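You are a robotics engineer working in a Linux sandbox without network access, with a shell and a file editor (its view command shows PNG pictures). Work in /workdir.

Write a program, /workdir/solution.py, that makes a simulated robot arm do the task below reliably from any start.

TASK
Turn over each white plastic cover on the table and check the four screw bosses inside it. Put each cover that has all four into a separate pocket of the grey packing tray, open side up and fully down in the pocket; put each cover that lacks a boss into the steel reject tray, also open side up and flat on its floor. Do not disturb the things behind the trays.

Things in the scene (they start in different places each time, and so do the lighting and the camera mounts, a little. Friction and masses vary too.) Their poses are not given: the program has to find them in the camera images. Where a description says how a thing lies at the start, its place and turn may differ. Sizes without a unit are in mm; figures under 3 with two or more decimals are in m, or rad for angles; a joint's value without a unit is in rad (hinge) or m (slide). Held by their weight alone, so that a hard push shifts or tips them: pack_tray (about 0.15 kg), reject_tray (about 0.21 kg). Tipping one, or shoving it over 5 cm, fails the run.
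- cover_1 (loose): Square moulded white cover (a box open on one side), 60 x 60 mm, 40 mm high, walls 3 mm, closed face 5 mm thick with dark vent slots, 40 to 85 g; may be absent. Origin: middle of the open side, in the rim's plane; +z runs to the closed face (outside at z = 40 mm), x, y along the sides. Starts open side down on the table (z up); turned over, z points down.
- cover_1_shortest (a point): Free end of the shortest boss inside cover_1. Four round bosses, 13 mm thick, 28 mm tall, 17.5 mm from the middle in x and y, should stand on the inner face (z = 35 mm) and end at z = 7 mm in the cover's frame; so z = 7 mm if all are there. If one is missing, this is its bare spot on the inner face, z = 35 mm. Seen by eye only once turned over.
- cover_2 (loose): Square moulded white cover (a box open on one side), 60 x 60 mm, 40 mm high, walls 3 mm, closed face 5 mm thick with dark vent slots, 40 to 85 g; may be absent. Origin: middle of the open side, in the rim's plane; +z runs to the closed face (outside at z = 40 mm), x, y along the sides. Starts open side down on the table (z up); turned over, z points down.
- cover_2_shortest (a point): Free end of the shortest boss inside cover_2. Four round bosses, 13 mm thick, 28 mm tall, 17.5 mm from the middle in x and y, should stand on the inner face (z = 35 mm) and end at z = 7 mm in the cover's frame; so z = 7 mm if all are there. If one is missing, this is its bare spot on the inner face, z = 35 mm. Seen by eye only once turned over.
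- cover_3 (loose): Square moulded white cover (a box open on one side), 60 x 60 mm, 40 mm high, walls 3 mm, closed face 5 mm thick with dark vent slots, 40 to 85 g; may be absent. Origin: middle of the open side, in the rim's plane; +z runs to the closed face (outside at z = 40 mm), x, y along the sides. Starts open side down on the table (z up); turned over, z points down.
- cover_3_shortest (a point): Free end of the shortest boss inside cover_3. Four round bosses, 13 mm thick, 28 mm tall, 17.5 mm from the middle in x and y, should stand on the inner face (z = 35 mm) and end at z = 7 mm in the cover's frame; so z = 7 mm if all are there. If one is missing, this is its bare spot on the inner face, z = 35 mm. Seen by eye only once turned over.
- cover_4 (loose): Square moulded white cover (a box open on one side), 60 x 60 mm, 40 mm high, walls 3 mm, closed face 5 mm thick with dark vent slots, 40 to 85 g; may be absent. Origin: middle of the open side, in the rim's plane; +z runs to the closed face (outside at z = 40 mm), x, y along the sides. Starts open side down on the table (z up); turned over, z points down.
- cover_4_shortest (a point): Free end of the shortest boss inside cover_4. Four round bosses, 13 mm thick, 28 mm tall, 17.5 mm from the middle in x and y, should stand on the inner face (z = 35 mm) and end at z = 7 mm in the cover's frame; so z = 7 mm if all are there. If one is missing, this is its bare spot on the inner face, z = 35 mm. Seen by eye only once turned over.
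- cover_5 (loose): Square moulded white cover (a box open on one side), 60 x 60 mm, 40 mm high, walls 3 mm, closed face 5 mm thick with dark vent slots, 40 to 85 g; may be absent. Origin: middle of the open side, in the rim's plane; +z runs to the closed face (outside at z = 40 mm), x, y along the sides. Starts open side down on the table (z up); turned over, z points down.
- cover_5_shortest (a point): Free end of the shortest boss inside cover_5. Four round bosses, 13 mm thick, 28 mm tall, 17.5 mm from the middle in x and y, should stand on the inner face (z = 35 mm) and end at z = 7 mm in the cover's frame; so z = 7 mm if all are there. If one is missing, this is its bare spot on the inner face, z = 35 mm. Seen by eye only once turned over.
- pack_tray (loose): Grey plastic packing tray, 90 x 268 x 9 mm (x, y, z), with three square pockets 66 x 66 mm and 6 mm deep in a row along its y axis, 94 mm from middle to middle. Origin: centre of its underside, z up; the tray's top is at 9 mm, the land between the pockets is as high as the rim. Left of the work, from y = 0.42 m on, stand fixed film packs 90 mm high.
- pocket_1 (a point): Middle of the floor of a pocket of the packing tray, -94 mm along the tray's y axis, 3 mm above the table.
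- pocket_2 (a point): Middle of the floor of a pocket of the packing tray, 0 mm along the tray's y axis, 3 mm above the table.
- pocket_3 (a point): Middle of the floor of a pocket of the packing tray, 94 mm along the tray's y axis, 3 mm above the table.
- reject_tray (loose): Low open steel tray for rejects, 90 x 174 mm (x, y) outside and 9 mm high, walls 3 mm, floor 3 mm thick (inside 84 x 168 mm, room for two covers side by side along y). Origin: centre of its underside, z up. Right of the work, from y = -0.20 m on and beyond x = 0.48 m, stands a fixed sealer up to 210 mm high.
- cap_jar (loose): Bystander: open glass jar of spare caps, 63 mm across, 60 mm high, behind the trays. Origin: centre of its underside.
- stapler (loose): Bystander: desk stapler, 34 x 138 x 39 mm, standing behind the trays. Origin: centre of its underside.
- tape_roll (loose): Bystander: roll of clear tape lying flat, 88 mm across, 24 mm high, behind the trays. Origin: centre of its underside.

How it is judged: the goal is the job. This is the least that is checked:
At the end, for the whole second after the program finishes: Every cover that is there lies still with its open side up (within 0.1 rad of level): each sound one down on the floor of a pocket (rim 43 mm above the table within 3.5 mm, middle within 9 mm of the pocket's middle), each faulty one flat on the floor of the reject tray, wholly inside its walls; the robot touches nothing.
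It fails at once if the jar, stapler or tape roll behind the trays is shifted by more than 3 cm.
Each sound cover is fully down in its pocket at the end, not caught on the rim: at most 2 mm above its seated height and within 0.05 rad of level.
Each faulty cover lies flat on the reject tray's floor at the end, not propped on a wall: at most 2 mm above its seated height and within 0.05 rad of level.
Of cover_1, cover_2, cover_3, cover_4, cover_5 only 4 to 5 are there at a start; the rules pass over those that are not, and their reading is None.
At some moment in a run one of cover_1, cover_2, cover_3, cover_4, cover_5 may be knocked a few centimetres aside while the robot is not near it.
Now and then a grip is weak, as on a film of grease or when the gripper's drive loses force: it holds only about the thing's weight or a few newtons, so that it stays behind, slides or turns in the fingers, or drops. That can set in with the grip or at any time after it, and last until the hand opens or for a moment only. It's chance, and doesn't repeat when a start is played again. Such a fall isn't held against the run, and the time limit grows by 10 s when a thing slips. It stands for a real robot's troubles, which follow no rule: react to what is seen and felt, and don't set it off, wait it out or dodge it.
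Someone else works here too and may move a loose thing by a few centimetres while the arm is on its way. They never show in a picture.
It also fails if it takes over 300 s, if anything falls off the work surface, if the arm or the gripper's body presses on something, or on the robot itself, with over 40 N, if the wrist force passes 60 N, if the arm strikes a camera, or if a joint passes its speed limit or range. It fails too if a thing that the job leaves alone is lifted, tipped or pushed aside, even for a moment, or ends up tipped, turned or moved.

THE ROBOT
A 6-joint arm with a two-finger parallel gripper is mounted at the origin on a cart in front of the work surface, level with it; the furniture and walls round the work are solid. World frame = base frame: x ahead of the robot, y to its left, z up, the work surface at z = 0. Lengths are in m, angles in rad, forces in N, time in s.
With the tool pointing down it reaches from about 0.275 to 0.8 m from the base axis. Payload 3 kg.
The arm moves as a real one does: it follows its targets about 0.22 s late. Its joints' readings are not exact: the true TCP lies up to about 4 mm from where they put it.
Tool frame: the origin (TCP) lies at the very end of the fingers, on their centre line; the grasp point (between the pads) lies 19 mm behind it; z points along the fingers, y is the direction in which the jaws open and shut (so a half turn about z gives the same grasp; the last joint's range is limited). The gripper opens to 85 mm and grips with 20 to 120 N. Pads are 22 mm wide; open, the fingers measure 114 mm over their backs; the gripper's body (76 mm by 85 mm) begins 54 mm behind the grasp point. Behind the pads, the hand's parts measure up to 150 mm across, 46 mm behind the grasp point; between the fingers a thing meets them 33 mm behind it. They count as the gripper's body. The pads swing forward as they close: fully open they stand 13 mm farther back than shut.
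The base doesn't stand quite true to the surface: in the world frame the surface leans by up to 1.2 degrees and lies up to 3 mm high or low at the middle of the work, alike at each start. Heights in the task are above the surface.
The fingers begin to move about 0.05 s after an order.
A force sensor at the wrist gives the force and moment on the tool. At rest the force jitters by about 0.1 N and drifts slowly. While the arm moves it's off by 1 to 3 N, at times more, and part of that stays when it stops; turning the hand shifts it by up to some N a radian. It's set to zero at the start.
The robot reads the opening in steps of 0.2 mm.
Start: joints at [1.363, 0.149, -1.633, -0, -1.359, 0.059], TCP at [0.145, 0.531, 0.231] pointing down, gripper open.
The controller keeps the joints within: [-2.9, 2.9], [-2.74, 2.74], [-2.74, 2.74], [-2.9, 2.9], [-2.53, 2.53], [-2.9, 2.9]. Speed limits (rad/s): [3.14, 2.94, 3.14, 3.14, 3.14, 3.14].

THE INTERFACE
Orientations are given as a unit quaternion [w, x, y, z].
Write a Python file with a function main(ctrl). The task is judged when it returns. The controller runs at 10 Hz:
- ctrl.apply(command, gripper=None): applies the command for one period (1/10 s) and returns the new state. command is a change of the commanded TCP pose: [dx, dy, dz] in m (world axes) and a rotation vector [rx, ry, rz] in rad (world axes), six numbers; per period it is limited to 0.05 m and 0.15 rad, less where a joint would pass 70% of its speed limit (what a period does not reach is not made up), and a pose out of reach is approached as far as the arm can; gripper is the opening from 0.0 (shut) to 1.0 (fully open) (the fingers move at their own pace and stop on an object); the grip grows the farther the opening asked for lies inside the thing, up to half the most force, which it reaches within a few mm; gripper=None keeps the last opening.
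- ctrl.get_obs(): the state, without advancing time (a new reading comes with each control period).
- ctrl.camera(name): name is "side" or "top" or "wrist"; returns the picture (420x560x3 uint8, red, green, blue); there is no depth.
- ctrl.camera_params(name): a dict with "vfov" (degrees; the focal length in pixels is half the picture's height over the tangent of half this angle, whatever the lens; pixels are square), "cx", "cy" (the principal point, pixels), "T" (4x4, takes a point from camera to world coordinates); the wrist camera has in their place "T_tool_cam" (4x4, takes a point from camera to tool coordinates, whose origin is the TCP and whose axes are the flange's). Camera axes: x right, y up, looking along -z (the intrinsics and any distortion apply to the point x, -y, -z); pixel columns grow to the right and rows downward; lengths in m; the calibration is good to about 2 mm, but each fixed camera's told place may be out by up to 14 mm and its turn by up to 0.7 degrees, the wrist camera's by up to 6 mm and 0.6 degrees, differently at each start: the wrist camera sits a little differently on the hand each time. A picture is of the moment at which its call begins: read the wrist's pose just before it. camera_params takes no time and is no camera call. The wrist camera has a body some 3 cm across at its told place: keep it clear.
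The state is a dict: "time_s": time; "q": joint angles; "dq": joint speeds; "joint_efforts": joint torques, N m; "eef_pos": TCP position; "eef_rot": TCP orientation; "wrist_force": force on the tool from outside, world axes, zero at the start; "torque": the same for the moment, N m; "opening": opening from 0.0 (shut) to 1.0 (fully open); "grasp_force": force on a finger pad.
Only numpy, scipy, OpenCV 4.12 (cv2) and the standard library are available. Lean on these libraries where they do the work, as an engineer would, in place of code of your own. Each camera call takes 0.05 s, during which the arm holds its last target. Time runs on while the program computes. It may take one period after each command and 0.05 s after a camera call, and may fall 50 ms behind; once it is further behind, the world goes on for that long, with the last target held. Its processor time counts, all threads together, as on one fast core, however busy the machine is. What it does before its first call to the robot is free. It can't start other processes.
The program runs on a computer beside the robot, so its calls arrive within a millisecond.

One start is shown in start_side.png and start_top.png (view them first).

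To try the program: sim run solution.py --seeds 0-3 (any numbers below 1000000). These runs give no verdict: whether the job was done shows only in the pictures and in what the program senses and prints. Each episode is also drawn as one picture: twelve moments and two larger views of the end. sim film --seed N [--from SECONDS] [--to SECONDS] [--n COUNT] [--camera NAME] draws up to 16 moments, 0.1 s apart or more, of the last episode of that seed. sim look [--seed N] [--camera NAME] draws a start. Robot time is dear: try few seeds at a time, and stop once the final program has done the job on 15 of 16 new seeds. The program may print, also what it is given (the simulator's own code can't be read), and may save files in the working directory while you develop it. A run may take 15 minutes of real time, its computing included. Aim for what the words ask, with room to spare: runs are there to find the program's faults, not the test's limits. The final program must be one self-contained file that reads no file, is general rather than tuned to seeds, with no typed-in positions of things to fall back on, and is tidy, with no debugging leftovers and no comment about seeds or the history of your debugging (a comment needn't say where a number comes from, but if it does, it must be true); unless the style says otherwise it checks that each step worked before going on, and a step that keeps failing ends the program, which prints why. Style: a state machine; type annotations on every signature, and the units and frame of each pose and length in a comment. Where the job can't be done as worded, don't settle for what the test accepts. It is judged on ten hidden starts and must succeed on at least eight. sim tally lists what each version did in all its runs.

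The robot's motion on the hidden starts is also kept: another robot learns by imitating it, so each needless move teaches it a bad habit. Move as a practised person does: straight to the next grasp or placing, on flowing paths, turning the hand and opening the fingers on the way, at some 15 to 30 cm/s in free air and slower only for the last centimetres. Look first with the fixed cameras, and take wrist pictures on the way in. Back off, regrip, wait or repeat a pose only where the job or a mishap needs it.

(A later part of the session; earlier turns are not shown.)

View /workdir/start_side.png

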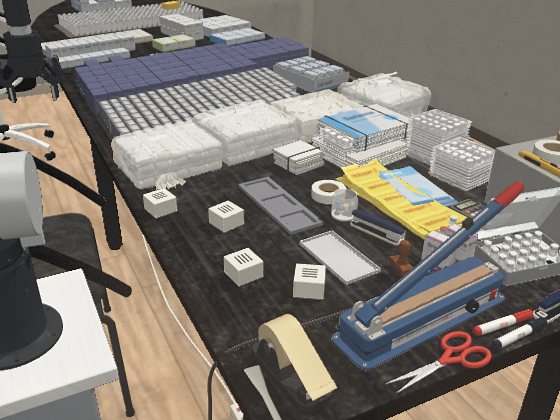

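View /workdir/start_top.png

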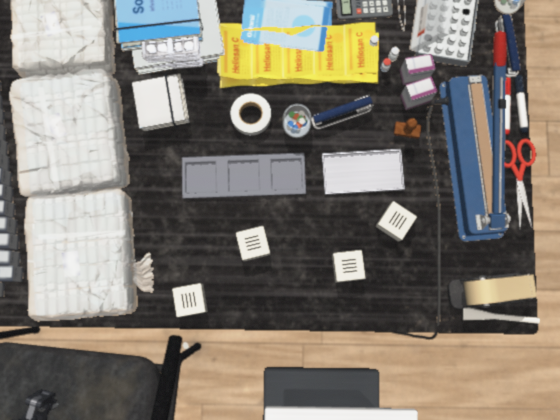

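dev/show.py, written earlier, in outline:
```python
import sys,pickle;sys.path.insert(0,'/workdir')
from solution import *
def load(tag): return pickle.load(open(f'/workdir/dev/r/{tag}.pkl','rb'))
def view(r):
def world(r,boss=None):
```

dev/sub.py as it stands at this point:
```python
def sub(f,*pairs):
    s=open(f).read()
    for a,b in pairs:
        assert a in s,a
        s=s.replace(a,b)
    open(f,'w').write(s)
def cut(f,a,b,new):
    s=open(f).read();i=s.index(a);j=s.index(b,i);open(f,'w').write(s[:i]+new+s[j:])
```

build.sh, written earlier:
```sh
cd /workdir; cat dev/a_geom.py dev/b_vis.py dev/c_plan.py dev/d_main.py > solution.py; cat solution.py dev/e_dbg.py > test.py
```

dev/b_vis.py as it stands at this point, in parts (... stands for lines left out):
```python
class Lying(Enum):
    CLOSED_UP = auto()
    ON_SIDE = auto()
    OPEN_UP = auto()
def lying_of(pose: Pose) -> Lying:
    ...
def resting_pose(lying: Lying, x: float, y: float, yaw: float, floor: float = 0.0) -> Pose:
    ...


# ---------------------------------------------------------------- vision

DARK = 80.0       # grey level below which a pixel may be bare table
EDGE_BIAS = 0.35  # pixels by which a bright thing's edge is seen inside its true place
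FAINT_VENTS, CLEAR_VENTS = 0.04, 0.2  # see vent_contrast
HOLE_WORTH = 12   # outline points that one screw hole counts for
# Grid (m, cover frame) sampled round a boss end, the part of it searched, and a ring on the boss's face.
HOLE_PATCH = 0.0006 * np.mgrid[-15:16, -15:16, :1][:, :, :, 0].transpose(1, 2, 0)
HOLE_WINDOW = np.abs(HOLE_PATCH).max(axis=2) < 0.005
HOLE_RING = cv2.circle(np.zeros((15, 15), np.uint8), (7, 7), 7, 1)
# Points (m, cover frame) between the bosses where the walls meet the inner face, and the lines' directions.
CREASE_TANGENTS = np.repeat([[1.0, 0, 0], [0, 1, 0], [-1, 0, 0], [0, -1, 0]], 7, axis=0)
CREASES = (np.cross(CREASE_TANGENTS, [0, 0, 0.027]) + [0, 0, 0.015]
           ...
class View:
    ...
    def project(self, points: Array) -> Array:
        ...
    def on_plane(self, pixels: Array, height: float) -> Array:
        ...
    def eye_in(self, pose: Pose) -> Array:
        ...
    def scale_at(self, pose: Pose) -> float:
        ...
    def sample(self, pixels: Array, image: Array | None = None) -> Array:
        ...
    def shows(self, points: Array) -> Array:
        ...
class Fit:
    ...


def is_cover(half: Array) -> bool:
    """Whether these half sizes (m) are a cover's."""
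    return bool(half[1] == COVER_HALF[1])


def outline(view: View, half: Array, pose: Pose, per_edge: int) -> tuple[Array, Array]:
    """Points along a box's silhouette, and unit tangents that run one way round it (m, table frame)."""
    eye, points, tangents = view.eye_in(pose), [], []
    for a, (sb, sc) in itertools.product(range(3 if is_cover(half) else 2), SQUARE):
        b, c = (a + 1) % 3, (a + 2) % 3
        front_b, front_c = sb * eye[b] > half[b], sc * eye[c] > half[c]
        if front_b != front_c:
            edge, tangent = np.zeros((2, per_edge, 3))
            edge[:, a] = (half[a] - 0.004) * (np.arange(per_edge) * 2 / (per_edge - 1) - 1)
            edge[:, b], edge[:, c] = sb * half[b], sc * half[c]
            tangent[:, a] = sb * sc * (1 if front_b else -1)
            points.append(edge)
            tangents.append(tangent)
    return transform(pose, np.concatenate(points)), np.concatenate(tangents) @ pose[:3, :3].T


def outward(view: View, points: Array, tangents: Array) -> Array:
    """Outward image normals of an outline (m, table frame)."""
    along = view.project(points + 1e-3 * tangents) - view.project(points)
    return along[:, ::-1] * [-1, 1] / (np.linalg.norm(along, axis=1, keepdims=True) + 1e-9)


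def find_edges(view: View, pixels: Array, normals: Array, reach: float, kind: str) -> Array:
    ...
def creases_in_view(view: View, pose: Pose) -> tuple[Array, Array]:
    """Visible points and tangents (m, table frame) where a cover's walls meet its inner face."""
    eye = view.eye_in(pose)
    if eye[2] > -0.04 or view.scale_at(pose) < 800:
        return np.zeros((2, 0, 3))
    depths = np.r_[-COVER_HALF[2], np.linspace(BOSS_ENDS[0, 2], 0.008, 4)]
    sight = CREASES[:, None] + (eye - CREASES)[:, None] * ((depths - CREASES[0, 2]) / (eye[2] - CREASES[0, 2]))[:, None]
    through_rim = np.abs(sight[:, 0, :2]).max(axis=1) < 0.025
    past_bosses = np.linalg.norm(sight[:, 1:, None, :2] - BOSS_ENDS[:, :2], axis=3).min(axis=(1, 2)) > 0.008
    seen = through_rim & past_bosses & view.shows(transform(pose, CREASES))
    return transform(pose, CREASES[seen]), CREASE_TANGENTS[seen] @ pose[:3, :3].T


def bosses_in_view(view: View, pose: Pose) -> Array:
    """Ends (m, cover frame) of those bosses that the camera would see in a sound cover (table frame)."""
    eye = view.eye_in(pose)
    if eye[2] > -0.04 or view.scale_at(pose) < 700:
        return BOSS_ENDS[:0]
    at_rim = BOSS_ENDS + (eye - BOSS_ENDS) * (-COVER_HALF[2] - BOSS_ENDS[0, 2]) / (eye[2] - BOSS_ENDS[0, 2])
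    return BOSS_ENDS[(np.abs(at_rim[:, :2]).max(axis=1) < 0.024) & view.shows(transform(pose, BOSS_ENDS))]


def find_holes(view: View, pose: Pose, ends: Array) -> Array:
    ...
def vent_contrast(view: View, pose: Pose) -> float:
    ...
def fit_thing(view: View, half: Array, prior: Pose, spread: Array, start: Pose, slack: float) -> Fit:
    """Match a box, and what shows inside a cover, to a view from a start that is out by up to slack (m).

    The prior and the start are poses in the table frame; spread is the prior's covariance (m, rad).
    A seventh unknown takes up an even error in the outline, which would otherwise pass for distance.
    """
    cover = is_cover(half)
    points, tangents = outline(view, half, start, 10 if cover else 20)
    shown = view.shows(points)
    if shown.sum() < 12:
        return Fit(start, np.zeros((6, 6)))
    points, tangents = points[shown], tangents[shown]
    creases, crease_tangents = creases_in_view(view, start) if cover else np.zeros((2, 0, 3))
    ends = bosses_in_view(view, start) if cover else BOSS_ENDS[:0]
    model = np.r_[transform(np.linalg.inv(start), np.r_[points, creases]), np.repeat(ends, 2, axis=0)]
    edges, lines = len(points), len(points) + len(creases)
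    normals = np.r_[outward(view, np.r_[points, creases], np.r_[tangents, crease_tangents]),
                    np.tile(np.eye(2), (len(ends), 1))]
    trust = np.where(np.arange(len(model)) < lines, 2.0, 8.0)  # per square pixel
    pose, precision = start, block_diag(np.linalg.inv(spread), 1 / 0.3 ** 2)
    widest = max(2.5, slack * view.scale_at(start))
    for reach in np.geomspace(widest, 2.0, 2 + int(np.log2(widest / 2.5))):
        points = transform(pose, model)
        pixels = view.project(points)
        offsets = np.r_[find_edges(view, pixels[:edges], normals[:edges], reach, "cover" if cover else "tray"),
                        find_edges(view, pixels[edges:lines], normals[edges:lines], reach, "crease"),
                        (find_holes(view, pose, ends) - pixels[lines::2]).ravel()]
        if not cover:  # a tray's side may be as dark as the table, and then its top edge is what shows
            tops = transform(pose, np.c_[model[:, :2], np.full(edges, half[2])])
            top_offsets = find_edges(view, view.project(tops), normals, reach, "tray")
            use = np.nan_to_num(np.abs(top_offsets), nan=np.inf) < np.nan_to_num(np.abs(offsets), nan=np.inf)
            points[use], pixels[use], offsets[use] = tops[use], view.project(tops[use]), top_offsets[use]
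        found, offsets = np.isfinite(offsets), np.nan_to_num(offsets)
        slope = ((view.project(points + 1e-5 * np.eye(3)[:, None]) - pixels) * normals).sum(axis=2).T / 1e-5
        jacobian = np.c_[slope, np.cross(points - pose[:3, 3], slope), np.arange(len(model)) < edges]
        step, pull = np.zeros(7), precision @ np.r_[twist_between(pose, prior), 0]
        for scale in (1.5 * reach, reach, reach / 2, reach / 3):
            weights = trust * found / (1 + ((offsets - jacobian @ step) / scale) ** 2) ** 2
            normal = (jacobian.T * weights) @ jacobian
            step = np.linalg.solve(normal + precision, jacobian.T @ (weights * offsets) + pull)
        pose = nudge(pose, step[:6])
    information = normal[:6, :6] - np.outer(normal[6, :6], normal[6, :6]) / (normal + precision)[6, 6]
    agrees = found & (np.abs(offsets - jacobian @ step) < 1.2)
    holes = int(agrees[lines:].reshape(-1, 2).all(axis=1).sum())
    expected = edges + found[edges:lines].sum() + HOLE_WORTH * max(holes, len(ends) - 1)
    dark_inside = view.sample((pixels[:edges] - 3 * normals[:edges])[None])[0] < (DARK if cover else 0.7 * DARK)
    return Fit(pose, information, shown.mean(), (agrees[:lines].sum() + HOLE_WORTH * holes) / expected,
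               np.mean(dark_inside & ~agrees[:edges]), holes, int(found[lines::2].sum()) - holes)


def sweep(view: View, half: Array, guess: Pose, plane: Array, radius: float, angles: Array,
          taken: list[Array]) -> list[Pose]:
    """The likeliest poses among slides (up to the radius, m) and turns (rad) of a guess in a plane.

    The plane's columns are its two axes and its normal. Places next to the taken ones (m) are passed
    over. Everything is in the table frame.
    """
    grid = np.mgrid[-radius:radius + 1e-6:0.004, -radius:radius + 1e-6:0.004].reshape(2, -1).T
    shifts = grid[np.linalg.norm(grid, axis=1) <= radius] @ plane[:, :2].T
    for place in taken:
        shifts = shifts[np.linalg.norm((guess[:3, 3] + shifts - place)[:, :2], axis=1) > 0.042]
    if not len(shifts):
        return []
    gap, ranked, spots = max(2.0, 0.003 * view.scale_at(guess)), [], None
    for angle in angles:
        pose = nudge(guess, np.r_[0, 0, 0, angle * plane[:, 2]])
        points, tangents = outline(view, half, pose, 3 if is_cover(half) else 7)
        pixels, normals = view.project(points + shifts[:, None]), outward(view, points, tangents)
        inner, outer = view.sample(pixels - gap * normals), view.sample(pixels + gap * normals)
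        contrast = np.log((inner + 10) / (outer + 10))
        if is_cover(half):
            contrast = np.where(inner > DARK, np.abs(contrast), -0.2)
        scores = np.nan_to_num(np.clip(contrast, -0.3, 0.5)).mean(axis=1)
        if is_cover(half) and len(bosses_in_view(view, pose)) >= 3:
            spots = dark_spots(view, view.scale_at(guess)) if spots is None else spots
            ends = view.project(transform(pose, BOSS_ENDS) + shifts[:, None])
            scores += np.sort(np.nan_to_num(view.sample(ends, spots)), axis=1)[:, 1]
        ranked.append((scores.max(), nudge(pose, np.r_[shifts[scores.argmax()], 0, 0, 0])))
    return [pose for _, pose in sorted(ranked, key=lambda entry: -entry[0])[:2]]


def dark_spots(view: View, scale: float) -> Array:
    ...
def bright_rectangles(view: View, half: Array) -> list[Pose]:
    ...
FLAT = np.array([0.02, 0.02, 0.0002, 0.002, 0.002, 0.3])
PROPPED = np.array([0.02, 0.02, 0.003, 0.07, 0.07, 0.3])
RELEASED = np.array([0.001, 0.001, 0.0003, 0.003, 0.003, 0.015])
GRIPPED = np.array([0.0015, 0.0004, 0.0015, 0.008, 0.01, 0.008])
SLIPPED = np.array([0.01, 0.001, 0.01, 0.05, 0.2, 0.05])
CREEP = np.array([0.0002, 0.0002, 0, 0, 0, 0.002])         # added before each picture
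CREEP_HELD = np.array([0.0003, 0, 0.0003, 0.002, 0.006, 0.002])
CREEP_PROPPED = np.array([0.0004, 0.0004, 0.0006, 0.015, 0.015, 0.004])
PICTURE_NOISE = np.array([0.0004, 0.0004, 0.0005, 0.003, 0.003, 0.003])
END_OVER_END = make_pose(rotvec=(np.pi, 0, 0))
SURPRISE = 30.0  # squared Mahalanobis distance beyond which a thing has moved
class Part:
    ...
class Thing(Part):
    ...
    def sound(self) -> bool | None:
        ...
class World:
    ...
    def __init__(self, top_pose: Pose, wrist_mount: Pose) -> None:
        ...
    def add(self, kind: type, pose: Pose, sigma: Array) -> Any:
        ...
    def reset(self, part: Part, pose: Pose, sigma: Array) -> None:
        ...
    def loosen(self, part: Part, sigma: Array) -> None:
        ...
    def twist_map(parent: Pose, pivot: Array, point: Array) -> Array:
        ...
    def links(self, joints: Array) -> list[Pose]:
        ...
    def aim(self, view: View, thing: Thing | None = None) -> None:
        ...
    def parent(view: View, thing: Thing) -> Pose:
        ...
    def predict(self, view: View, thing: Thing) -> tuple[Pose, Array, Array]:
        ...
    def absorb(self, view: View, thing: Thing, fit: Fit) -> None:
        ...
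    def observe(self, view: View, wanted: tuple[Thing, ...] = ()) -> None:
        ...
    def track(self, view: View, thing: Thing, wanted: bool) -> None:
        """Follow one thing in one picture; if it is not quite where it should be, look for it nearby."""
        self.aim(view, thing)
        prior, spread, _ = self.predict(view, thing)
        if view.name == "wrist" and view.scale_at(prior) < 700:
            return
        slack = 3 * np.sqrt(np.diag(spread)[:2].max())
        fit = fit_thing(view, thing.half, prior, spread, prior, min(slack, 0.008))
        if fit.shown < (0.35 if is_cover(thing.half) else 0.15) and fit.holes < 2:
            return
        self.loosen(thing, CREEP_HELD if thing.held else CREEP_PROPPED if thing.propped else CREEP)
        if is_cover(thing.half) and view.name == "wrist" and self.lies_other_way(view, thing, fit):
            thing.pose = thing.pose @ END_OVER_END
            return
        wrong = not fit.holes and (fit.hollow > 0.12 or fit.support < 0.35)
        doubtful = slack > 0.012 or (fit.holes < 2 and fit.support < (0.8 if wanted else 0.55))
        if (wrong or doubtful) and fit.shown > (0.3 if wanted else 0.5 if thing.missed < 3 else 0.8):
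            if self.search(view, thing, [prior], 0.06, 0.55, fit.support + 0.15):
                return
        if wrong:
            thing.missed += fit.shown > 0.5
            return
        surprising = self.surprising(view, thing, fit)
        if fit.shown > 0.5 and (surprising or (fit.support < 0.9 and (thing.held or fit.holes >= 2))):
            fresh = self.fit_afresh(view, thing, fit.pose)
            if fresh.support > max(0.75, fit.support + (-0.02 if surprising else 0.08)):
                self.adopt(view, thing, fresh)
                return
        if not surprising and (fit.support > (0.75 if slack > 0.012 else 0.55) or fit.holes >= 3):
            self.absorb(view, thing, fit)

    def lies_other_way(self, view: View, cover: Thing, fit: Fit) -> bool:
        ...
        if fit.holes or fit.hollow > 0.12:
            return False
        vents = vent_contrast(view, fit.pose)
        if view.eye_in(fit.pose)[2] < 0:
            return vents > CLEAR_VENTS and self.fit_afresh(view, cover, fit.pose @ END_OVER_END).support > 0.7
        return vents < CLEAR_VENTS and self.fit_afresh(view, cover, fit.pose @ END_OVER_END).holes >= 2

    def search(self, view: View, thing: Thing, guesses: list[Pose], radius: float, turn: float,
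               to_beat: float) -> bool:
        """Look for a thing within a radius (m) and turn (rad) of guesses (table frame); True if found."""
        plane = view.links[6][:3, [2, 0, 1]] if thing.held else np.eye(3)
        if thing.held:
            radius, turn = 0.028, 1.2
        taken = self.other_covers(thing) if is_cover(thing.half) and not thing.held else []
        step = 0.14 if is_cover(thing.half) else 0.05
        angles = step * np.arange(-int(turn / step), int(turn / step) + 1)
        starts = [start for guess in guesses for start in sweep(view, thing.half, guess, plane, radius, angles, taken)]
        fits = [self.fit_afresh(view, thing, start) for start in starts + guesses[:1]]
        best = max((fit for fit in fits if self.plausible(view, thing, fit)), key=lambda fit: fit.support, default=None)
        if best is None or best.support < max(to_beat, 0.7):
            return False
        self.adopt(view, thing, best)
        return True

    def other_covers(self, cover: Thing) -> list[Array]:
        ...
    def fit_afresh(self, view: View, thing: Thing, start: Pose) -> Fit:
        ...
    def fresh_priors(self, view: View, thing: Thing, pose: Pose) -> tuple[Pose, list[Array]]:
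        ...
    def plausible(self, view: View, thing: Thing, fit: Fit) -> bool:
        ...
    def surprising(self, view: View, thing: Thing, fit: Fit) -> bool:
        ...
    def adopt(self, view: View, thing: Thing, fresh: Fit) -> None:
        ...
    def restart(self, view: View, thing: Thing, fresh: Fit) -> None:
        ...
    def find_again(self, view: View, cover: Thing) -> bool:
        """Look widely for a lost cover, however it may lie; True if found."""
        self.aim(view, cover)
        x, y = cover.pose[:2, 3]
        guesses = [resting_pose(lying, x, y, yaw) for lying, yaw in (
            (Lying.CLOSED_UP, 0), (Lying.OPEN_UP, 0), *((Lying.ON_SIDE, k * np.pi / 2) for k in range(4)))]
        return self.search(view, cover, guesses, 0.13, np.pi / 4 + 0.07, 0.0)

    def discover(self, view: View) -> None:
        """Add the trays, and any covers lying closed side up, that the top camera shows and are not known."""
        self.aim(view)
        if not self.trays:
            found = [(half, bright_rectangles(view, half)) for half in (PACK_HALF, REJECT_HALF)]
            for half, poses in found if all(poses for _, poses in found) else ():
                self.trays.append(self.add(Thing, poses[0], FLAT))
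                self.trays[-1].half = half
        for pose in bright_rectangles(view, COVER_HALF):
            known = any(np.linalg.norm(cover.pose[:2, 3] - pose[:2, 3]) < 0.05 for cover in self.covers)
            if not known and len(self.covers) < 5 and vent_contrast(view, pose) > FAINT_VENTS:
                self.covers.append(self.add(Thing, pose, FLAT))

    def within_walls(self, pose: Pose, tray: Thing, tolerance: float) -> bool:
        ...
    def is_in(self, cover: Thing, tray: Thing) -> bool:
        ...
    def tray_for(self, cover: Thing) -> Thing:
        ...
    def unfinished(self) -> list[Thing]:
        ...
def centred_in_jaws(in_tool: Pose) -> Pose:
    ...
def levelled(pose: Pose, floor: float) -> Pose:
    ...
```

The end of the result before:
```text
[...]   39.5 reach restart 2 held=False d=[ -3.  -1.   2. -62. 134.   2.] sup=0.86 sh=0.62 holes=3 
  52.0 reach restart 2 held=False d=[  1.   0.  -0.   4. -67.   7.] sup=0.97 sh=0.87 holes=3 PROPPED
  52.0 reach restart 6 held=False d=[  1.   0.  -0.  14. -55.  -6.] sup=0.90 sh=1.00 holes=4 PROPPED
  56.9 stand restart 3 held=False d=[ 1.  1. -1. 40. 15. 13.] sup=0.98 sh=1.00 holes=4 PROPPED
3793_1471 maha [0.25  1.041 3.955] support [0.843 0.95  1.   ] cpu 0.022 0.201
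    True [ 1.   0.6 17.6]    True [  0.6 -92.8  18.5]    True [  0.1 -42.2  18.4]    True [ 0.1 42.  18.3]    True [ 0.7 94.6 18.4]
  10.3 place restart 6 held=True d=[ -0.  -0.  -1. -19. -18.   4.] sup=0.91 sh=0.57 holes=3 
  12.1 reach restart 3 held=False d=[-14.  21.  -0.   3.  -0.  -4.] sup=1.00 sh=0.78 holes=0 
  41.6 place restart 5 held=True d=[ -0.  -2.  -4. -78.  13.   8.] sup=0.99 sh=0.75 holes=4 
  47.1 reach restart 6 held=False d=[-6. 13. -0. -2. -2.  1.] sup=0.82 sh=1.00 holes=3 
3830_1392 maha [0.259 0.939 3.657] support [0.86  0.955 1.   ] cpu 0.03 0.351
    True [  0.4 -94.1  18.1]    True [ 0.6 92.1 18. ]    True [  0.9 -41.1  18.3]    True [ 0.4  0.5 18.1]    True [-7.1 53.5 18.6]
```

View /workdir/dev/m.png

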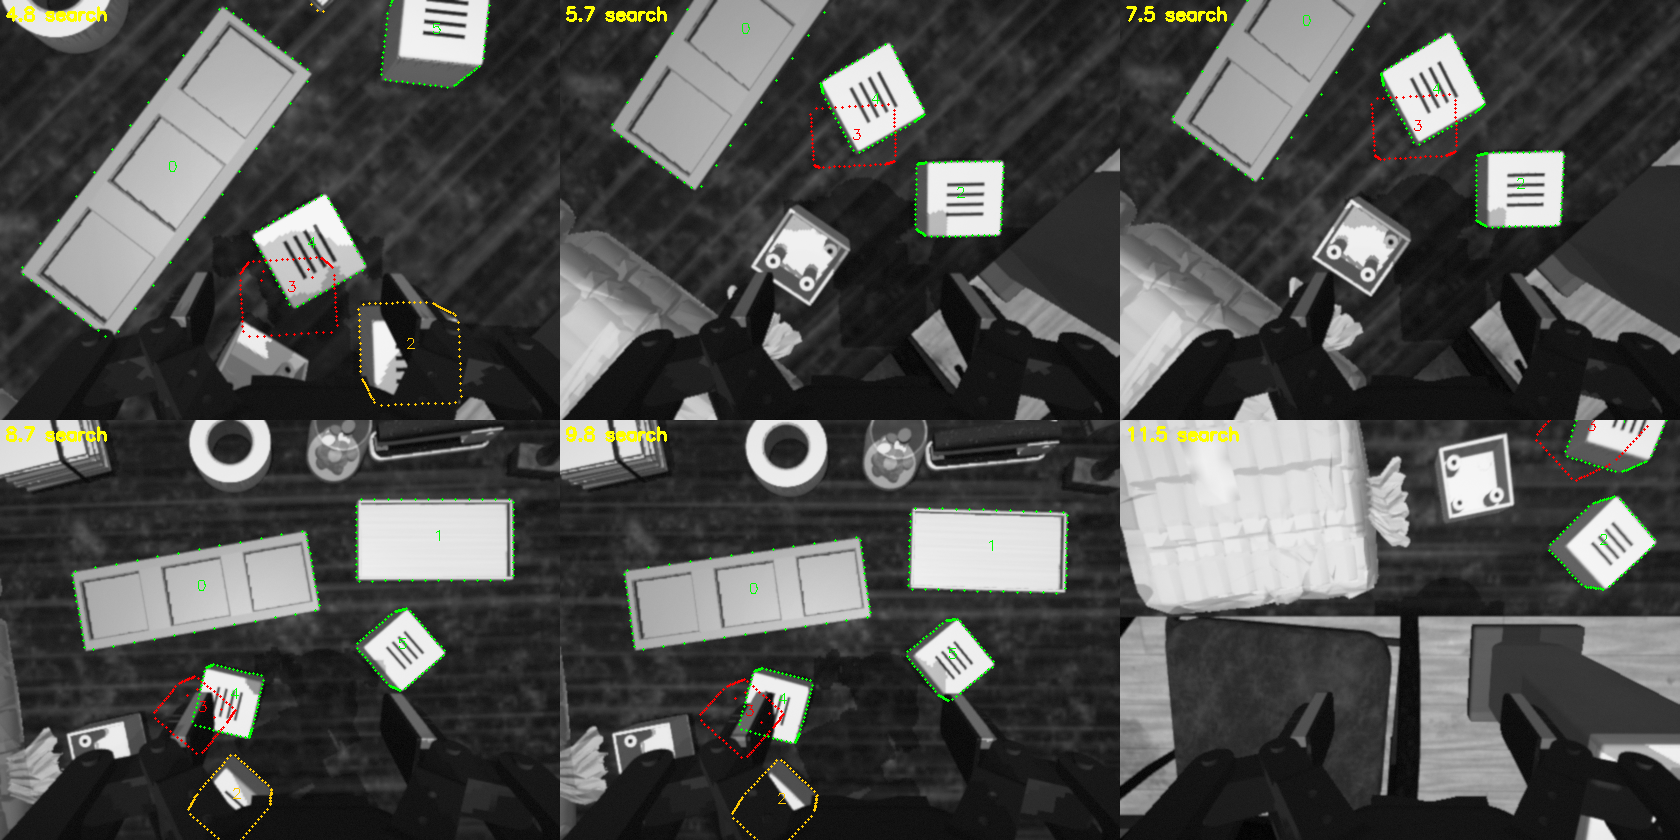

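```bash
cd /workdir/dev; export OPENBLAS_NUM_THREADS=1; cat > zoom.py <<'E'
from show import *
def zoom(tag,t,k,S=560):
    REC,LOG=load(tag);r=min(REC,key=lambda r:abs(r['time']-t));W,w=world(r);v=view(r);th=(W.trays+W.covers)[k];W.aim(v,th)
    p,s,_=W.predict(v,th);f=fit_thing(v,th.half,p,s,p,.002);p=f.pose;fr=W.fit_afresh(v,th,p)
    c=v.project(p[:3,3]);h=.05*v.scale_at(p);z=S/2/h;M=np.array([[z,0,S/2-z*c[0]],[0,z,S/2-z*c[1]]])
    im=cv2.cvtColor(cv2.warpAffine(v.grey,M,(S,S),flags=cv2.INTER_CUBIC).clip(0,255).astype('u1'),cv2.COLOR_GRAY2BGR)
    for q,col in((fr.pose,(0,0,255)),(p,(0,255,0))):
        o=outline(v,th.half,q,10)[0];o=o[v.shows(o)]
        for u in v.project(np.r_[o,creases_in_view(v,q)[0],transform(q,bosses_in_view(v,q))]): cv2.circle(im,tuple(np.rint(M@[*u,1]).astype(int)),2,col,-1)
    cv2.putText(im,f"{t} {f.support:.2f} {fr.support:.2f} {(twist_between(p,fr.pose)[3:]*1e3).round()}",(5,20),0,.6,(0,255,255),2);return im
if __name__=='__main__':
    ims=[zoom(*a) for a in eval(sys.argv[1])]
    cv2.imwrite('m.png',np.vstack([np.hstack(ims[i:i+3]) for i in range(0,len(ims),3)]))
E
python3 zoom.py "[('3562_1462',12.7,2),('3604_1295',75.5,4),('3754_1501',20.8,6),('3754_1501',31,5),('3754_1501',71.2,5),('3793_1471',39,2),('3793_1471',52,2),('3793_1471',56.9,3),('3562_1462',4.6,2)]"
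```

View /workdir/dev/m.png

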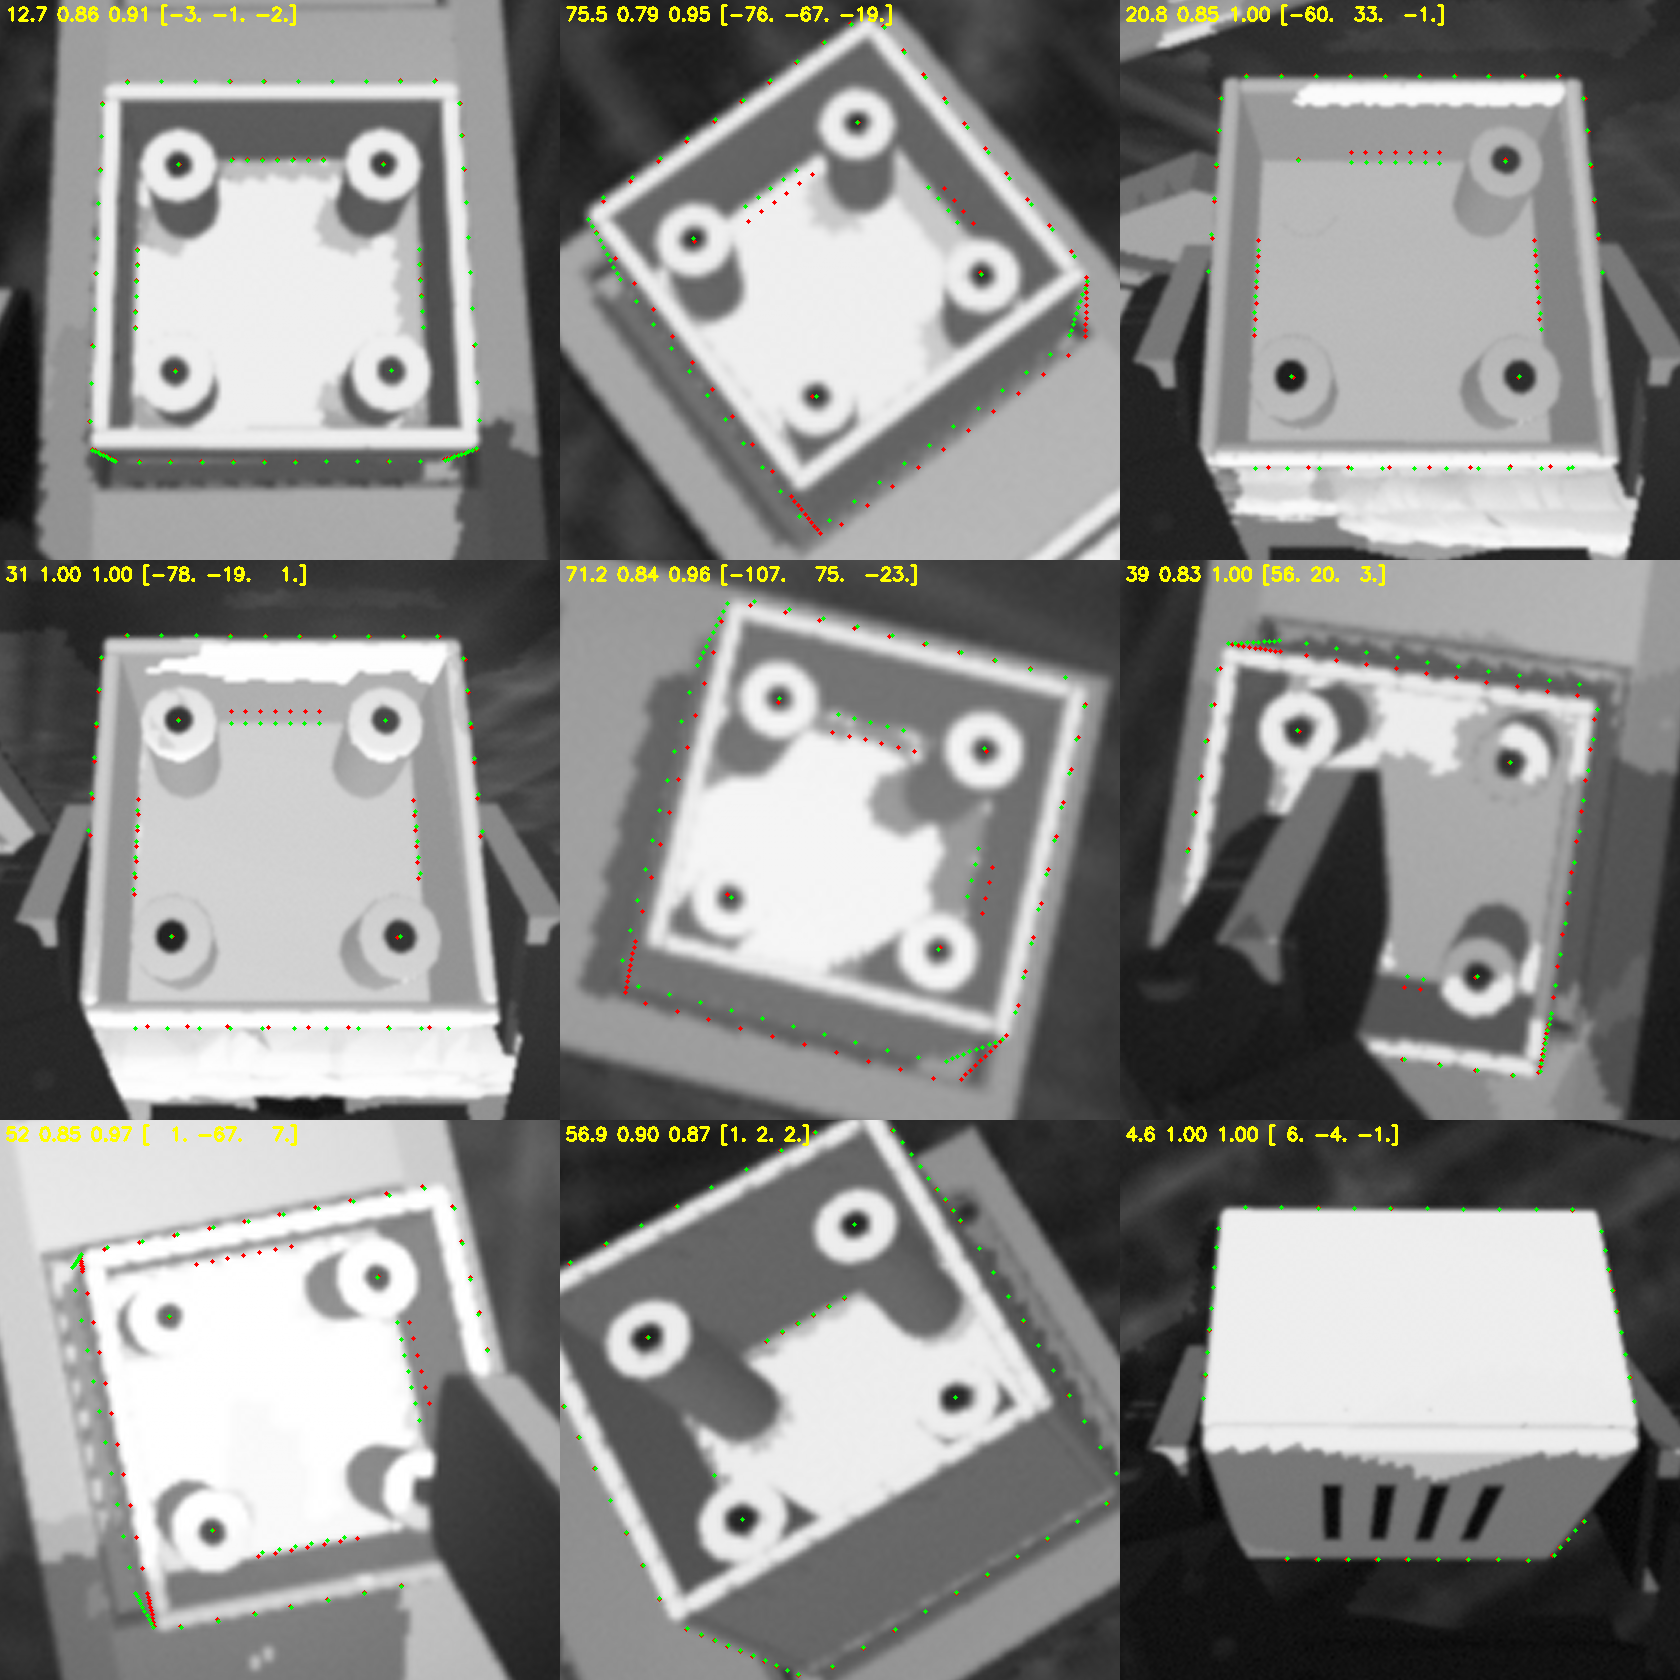

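```bash
cd /workdir; python3 - <<'E'
import sys;sys.path.insert(0,'dev')
from sub import *
f='dev/b_vis.py'
cut(f,"def outline","def outward",'''def looks_inside(view: View, pose: Pose) -> bool:
    """Whether the camera looks into a cover (table frame) squarely and closely enough to see its bosses."""
    eye = view.eye_in(pose)
    return bool(np.abs(eye[:2]).max() < -eye[2] and view.scale_at(pose) > 700)


def outline(view: View, half: Array, pose: Pose, per_edge: int) -> tuple[Array, Array]:
    """Points along a box's silhouette, and unit tangents that run one way round it (m, table frame).

    For a cover that is looked into, it is the rim: the foot is mostly lost in a pocket or its shadow.
    """
    eye, points, tangents = view.eye_in(pose), [], []
    if is_cover(half) and looks_inside(view, pose):
        eye = eye * [0, 0, 1]
    for a, (sb, sc) in itertools.product(range(3 if is_cover(half) else 2), SQUARE):
        b, c = (a + 1) % 3, (a + 2) % 3
        front_b, front_c = sb * eye[b] > half[b], sc * eye[c] > half[c]
        if front_b != front_c:
            edge, tangent = np.zeros((2, per_edge, 3))
            edge[:, a] = (half[a] - 0.004) * (np.arange(per_edge) * 2 / (per_edge - 1) - 1)
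            edge[:, b], edge[:, c] = sb * half[b], sc * half[c]
            tangent[:, a] = sb * sc * (1 if front_b else -1)
            points.append(edge)
            tangents.append(tangent)
    return transform(pose, np.concatenate(points)), np.concatenate(tangents) @ pose[:3, :3].T


''')
sub(f,("""    expected = edges + found[edges:lines].sum() + HOLE_WORTH * max(holes, len(ends) - 1)
""","""    matched = agrees[:edges].sum() + CREASE_WORTH * agrees[edges:lines].sum() + HOLE_WORTH * holes
    expected = edges + CREASE_WORTH * len(creases) + HOLE_WORTH * max(holes, len(ends) - 1)
"""),
("(agrees[:lines].sum() + HOLE_WORTH * holes) / expected,\n               np.mean(dark_inside & ~agrees[:edges]), holes,","matched / expected, np.mean(dark_inside & ~agrees[:edges]),\n               holes,"),
("HOLE_WORTH = 12   # outline points that one screw hole counts for","HOLE_WORTH, CREASE_WORTH = 12, 1.5    # outline points that a screw hole, or a crease point, counts for"),
("          taken: list[Array]) -> list[Pose]:\n    \"\"\"The likeliest poses","          taken: list[Array]) -> list[tuple[float, Pose]]:\n    \"\"\"The two best scores and poses"),
("if is_cover(half) and len(bosses_in_view(view, pose)) >= 3:","if is_cover(half) and looks_inside(view, pose):"),
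("    return [pose for _, pose in sorted(ranked, key=lambda entry: -entry[0])[:2]]","    return sorted(ranked, key=lambda entry: -entry[0])[:2]"),
("self.search(view, thing, [prior], 0.06, 0.55, fit.support + 0.15)","self.search(view, thing, self.nearby(view, thing, prior) + [prior], fit.support + 0.15)"))
cut(f,"    def search","        best = max((fit for",'''    def nearby(self, view: View, thing: Thing, guess: Pose) -> list[Pose]:
        """Likely poses (table frame) of a thing that has been pushed from a guess, or has slipped in the hand."""
        if thing.held:
            found = sweep(view, thing.half, guess, view.links[6][:3, [2, 0, 1]], 0.028, 0.14 * np.arange(-8, 9), [])
        elif is_cover(thing.half):
            found = sweep(view, thing.half, guess, np.eye(3), 0.06, 0.14 * np.arange(-4, 5), self.other_covers(thing))
        else:
            found = sweep(view, thing.half, guess, np.eye(3), 0.06, 0.05 * np.arange(-6, 7), [])
        return [pose for _, pose in found]

    def search(self, view: View, thing: Thing, starts: list[Pose], to_beat: float) -> bool:
        """Fit a thing afresh from each start (table frame) and adopt the best, if its support is enough."""
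        fits = [self.fit_afresh(view, thing, start) for start in starts]
''')
cut(f,"        x, y = cover.pose[:2, 3]\n        guesses","    def discover",'''        ring = np.linspace(0, 2 * np.pi, 6, endpoint=False)
        tiles = cover.pose[:2, 3] + np.r_[[[0, 0]], 0.1 * np.c_[np.cos(ring), np.sin(ring)]]
        starts = []
        for lying in Lying:
            angles = np.arange(0, np.pi if lying is Lying.ON_SIDE else np.pi / 2, np.pi / 18)
            found = [entry for x, y in tiles for entry in sweep(
                view, cover.half, resting_pose(lying, x, y, 0), np.eye(3), 0.06, angles, self.other_covers(cover))]
            for _, pose in sorted(found, key=lambda entry: -entry[0])[:4]:
                starts += [pose, pose @ END_OVER_END] if lying is Lying.ON_SIDE else [pose]
        return self.search(view, cover, starts, 0.0)

''')
sub(f,("""    if eye[2] > -0.04 or view.scale_at(pose) < 700:
        return BOSS_ENDS[:0]""","""    if not looks_inside(view, pose):
        return BOSS_ENDS[:0]"""),
("if eye[2] > -0.04 or view.scale_at(pose) < 800:","if not looks_inside(view, pose):"))
E
sh dev/build.sh; cd dev; export OPENBLAS_NUM_THREADS=1
for t in 3562_1462 3604_1295 3747_1548 3793_1471 3830_1392 3687_1392 3754_1501 3694_1377 3549_1488; do python3 replay.py $t > $t.txt & done; wait; cat 3*.txt | grep -v -e missed -e pitch ; rm 3*.txt; cat > fa.py <<'E'
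from show import *
import time
for tag,ts,k in(('3549_1488',(5.7,7.5,11.5),3),('3549_1488',(29.5,),5),('3589_1459',(27.5,),4),('3694_1377',(12.7,),2),('3694_1377',(17.5,),5)):
    REC,_=load(tag)
    for t in ts:
        r=min(REC,key=lambda r:abs(r['time']-t));W,w=world(r);v=view(r);c=W.covers[k-2];p0=c.pose.copy();c.missed=1;c.pose=resting_pose(Lying.ON_SIDE,*(p0[:2,3]+[.02,-.01]),1.);t0=time.time()
        print(tag,t,W.find_again(v,c),round(time.time()-t0,2),lying_of(c.pose),c.pose[:3,3],p0[:3,3])
E
python3 fa.py
```

```text
  3.4 stand restart 2 held=False d=[ 9. 12.  1. -1. -4.  2.] sup=1.00 sh=0.63 holes=0 
  24.5 reach restart 3 held=False d=[  1.  15.   0.  -3.   4. -10.] sup=0.92 sh=1.00 holes=0 
  52.5 place restart 4 held=True d=[  0.  -2.  -3. -73.  -6.   7.] sup=0.99 sh=0.75 holes=4 
  56.0 reach restart 4 held=False d=[  2.   3.   2.   2. -86.   6.] sup=0.95 sh=1.00 holes=4 PROPPED
  58.9 stand restart 2 held=True d=[ 0. -0. -7. 16.  7.  2.] sup=1.00 sh=0.73 holes=0 
  59.5 search restart 2 held=False d=[-12.   9.   0.  -3.   0.  29.] sup=1.00 sh=1.00 holes=0 
  62.9 place restart 4 held=True d=[  1.  -1.  -0.  10. -84.  -3.] sup=0.92 sh=0.70 holes=4 
3549_1488 maha [0.645 2.54  6.241] support [0.875 0.965 1.   ] cpu 0.025 0.194
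   [array([ 0,  0, 18]), array([ 0, 26,  0]), array([ 0,  0, 29]), array([ 0,  2, 58])] [-0.002 -0.     0.002  0.002 -0.001  0.   ] [-0.004  0.009  1.    -0.   ]
    True [ 0.2 94.5 17.9]    True [ 0.2 53.4 18.5]    True [ 2.   1.  17.9]    True [ -0.1 -94.   17.7]
  32.8 place restart 4 held=True d=[  -0.   -0.   -5. -218.   53.    9.] sup=0.97 sh=0.75 holes=3 
  33.2 place restart 4 held=True d=[ -0.  -0.   2. 101. -15.  -4.] sup=0.89 sh=0.75 holes=4 
3562_1462 maha [0.253 0.956 3.753] support [0.867 0.971 1.   ] cpu 0.02 0.172
   [array([ 0,  0, 20]), array([ 0, 15,  0]), array([ 0,  0, 23]), array([ 0, 24,  0])] [-0.001 -0.001  0.002  0.002 -0.    -0.   ] [-0.005  0.009  1.     0.   ]
    True [ 1.8 -0.2 18. ]    True [  0.6 -41.8  18.7]    True [  0.7 -94.2  17.9]    True [ 0.1 42.3 18.4]
  15.0 stand restart 5 held=True d=[ 1. -2. -8. -1. -3. -4.] sup=1.00 sh=0.63 holes=0 
  21.9 reach restart 4 held=False d=[ 5. 23.  0. -1.  1.  5.] sup=1.00 sh=0.77 holes=0 
  22.2 reach restart 4 held=False d=[10. 43.  0. -0.  1. -2.] sup=1.00 sh=0.58 holes=0 
  32.1 search restart 3 held=False d=[ -6. -13.   0.  -0.   1.  22.] sup=1.00 sh=0.87 holes=0 
3604_1295 maha [0.246 0.984 3.272] support [0.842 0.976 1.   ] cpu 0.024 0.191
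   [array([ 0,  0, 13]), array([ 2, 29,  0]), array([ 0,  0, 16]), array([ 0,  0, 46]), array([ 0, 22,  0])] [-0.002 -0.     0.003  0.002 -0.001  0.002] [-0.004  0.008  1.     0.   ]
    True [ 0.4  2.2 17.7]    True [ 0.1 42.6 18.4]    True [ 0.9 92.7 18. ]    True [ -0.1 -93.4  17.8]    True [ -0.1 -41.4  18.3]
  3.7 stand restart 2 held=True d=[  2.  -2.  -4. -60. -81.   0.] sup=1.00 sh=0.72 holes=0 
  9.3 place restart 3 held=False d=[ 17.  -8.   0.   1.  -1. -17.] sup=0.95 sh=0.93 holes=0 
  19.2 place restart 3 held=True d=[ -0.  -1.  -3. -77.   3.   4.] sup=1.00 sh=0.80 holes=4 
3687_1392 maha [0.658 2.439 6.112] support [0.856 0.973 1.   ] cpu 0.02 0.164
   [array([ 0, 15,  0]), array([ 0,  1, 29]), array([ 0, 16,  0]), array([ 0,  0, 11])] [-0.003  0.     0.002  0.002 -0.     0.001] [-0.004  0.009  1.     0.001]
    True [-0.5 42.9 18.6]    True [  0.7 -93.4  18.2]    True [  0.  -39.6  18.4]    True [-0.4 94.6 18.3]
  11.9 search restart 2 held=False d=[ -15.    2.   12.   81. -332.   16.] sup=0.75 sh=0.78 holes=4 PROPPED
  12.2 search restart 2 held=False d=[  3.   1.  -3. -41. 132.  -1.] sup=0.98 sh=0.82 holes=4 PROPPED
  12.4 search restart 2 held=False d=[  5.   2.  -4. -42. 197.  -3.] sup=0.98 sh=1.00 holes=4 
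  16.6 search restart 5 held=False d=[ -3. -15.  -0.   0.   1.  84.] sup=1.00 sh=0.98 holes=0 
  26.6 place restart 3 held=False d=[46. -8. -0. -0. -0.  2.] sup=1.00 sh=1.00 holes=0 
  41.4 reach restart 4 held=False d=[-15.  -2.   4. -41. 120.  22.] sup=1.00 sh=1.00 holes=4 PROPPED
  49.6 place restart 4 held=True d=[ -1.  -1.  -0. -34. 119.   4.] sup=1.00 sh=0.70 holes=4 
  76.0 verify restart 3 held=False d=[ -1.   4.   3. 113.  28. -15.] sup=1.00 sh=1.00 holes=4 PROPPED
3694_1377 maha [0.246 0.984 3.209] support [0.849 0.987 1.   ] cpu 0.021 0.232
   [array([ 0,  0, 39]), array([ 0,  0, 26]), array([ 0,  0, 37]), array([ 0, 31,  0]), array([ 1, 18,  0])] [-0.001 -0.001  0.002  0.002 -0.     0.002] [-0.004  0.009  1.     0.   ]
    True [-1.5  1.7 18. ]    True [-0.3 94.8 18. ]    True [ -2.5 -92.9  18. ]    True [ 0.6 42.2 18.5]    True [  0.4 -41.1  18.4]
  39.0 reach restart 4 held=False d=[-0.  7.  0. -3. -1. -6.] sup=0.94 sh=1.00 holes=3 
  51.9 verify restart 4 held=False d=[-13.  -7.   0.  -2.  -2.  11.] sup=0.97 sh=1.00 holes=3 
  55.7 place restart 4 held=True d=[-0.  1. -4. 38.  2. -5.] sup=0.89 sh=0.70 holes=3 
3747_1548 maha [0.256 0.923 4.07 ] support [0.867 0.97  1.   ] cpu 0.019 0.172
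   [array([ 0,  0, 20]), array([ 0,  2, 23]), array([ 0, 33,  0]), array([ 0, 25,  0])] [-0.001 -0.001  0.001  0.002  0.     0.002] [-0.004  0.008  1.     0.   ]
    True [ 0.2  0.6 18. ]    True [  0.5 -93.8  18.1]    True [ 0.4 45.  18.6]    True [  1.  -38.8  18.4]
  41.6 stand restart 4 held=True d=[  0.  -1.  -2. -61. -18.   3.] sup=0.91 sh=0.75 holes=3 
  47.3 search restart 4 held=False d=[ 2. -7.  1. -7. -0. -6.] sup=1.00 sh=1.00 holes=3 
3754_1501 maha [0.276 1.209 4.608] support [0.877 0.989 1.   ] cpu 0.019 0.184
   [array([ 0,  0, 16]), array([ 0,  0, 15]), array([ 0, 28,  0]), array([ 0,  1, 15]), array([ 1, 31,  0])] [-0.001 -0.     0.003  0.002 -0.     0.002] [-0.004  0.009  1.     0.   ]
    True [-0.2  1.5 18. ]    True [ 0. 94. 18.]    True [  0.7 -40.3  18.4]    True [ -0.5 -90.8  17.9]    True [-0.4 43.6 18.5]
3793_1471 maha [0.241 0.983 3.986] support [0.885 0.983 1.   ] cpu 0.018 0.187
   [array([ 0,  0, 21]), array([ 0,  0, 34]), array([ 0, 14,  0]), array([ 1, 22,  0]), array([ 0,  0, 17])] [-0.    -0.     0.002  0.002 -0.     0.002] [-0.004  0.008  1.     0.   ]
    True [ 0.8  0.7 18. ]    True [  0.6 -92.6  18. ]    True [ -0.  -41.9  18.5]    True [-0.  42.1 18.4]    True [ 0.3 94.7 18.1]
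  9.5 place restart 6 held=True d=[ -0.  -1.  -2. -97. -38.  10.] sup=0.91 sh=0.75 holes=3 
  10.0 place restart 6 held=True d=[  0.   0.  -1.  44. -21.  -2.] sup=0.83 sh=0.72 holes=2 
  12.1 reach restart 3 held=False d=[-14.  21.  -0.   3.  -0.  -3.] sup=1.00 sh=0.78 holes=0 
  41.6 place restart 5 held=True d=[ -0.  -2.  -3. -64.  11.   7.] sup=0.98 sh=0.75 holes=4 
  47.1 reach restart 6 held=False d=[-7. 14.  1.  2.  1.  5.] sup=0.98 sh=1.00 holes=3 
  57.1 place restart 3 held=True d=[  0.   0.   0.  23. -44.   3.] sup=0.92 sh=0.75 holes=3 
3830_1392 maha [0.275 1.078 3.764] support [0.821 0.961 1.   ] cpu 0.023 0.188
   [array([ 0,  0, 23]), array([ 0,  0, 17]), array([ 0, 13,  0]), array([ 0,  0, 21]), array([ 0, 22,  0])] [-0.003 -0.     0.002  0.002  0.     0.001] [-0.004  0.009  1.     0.   ]
    True [  0.4 -94.1  18.1]    True [ 0.5 92.1 18. ]    True [  0.8 -41.   18.4]    True [ 0.3  0.5 18.2]    True [-7.2 53.7 18.6]
3549_1488 5.7 True 0.58 Lying.OPEN_UP [0.443 0.34  0.02 ] [0.483 0.243 0.03 ]
3549_1488 7.5 True 0.52 Lying.OPEN_UP [0.444 0.341 0.02 ] [0.483 0.243 0.03 ]
3549_1488 11.5 True 0.31 Lying.OPEN_UP [0.442 0.341 0.02 ] [0.483 0.243 0.03 ]
3549_1488 29.5 False 0.36 Lying.ON_SIDE [0.586 0.108 0.03 ] [0.566 0.118 0.02 ]
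3589_1459 27.5 True 0.36 Lying.OPEN_UP [0.594 0.155 0.025] [0.594 0.156 0.026]
3694_1377 12.7 True 0.39 Lying.OPEN_UP [0.641 0.234 0.023] [0.641 0.234 0.023]
3694_1377 17.5 True 0.35 Lying.CLOSED_UP [0.496 0.207 0.02 ] [0.496 0.208 0.02 ]
```

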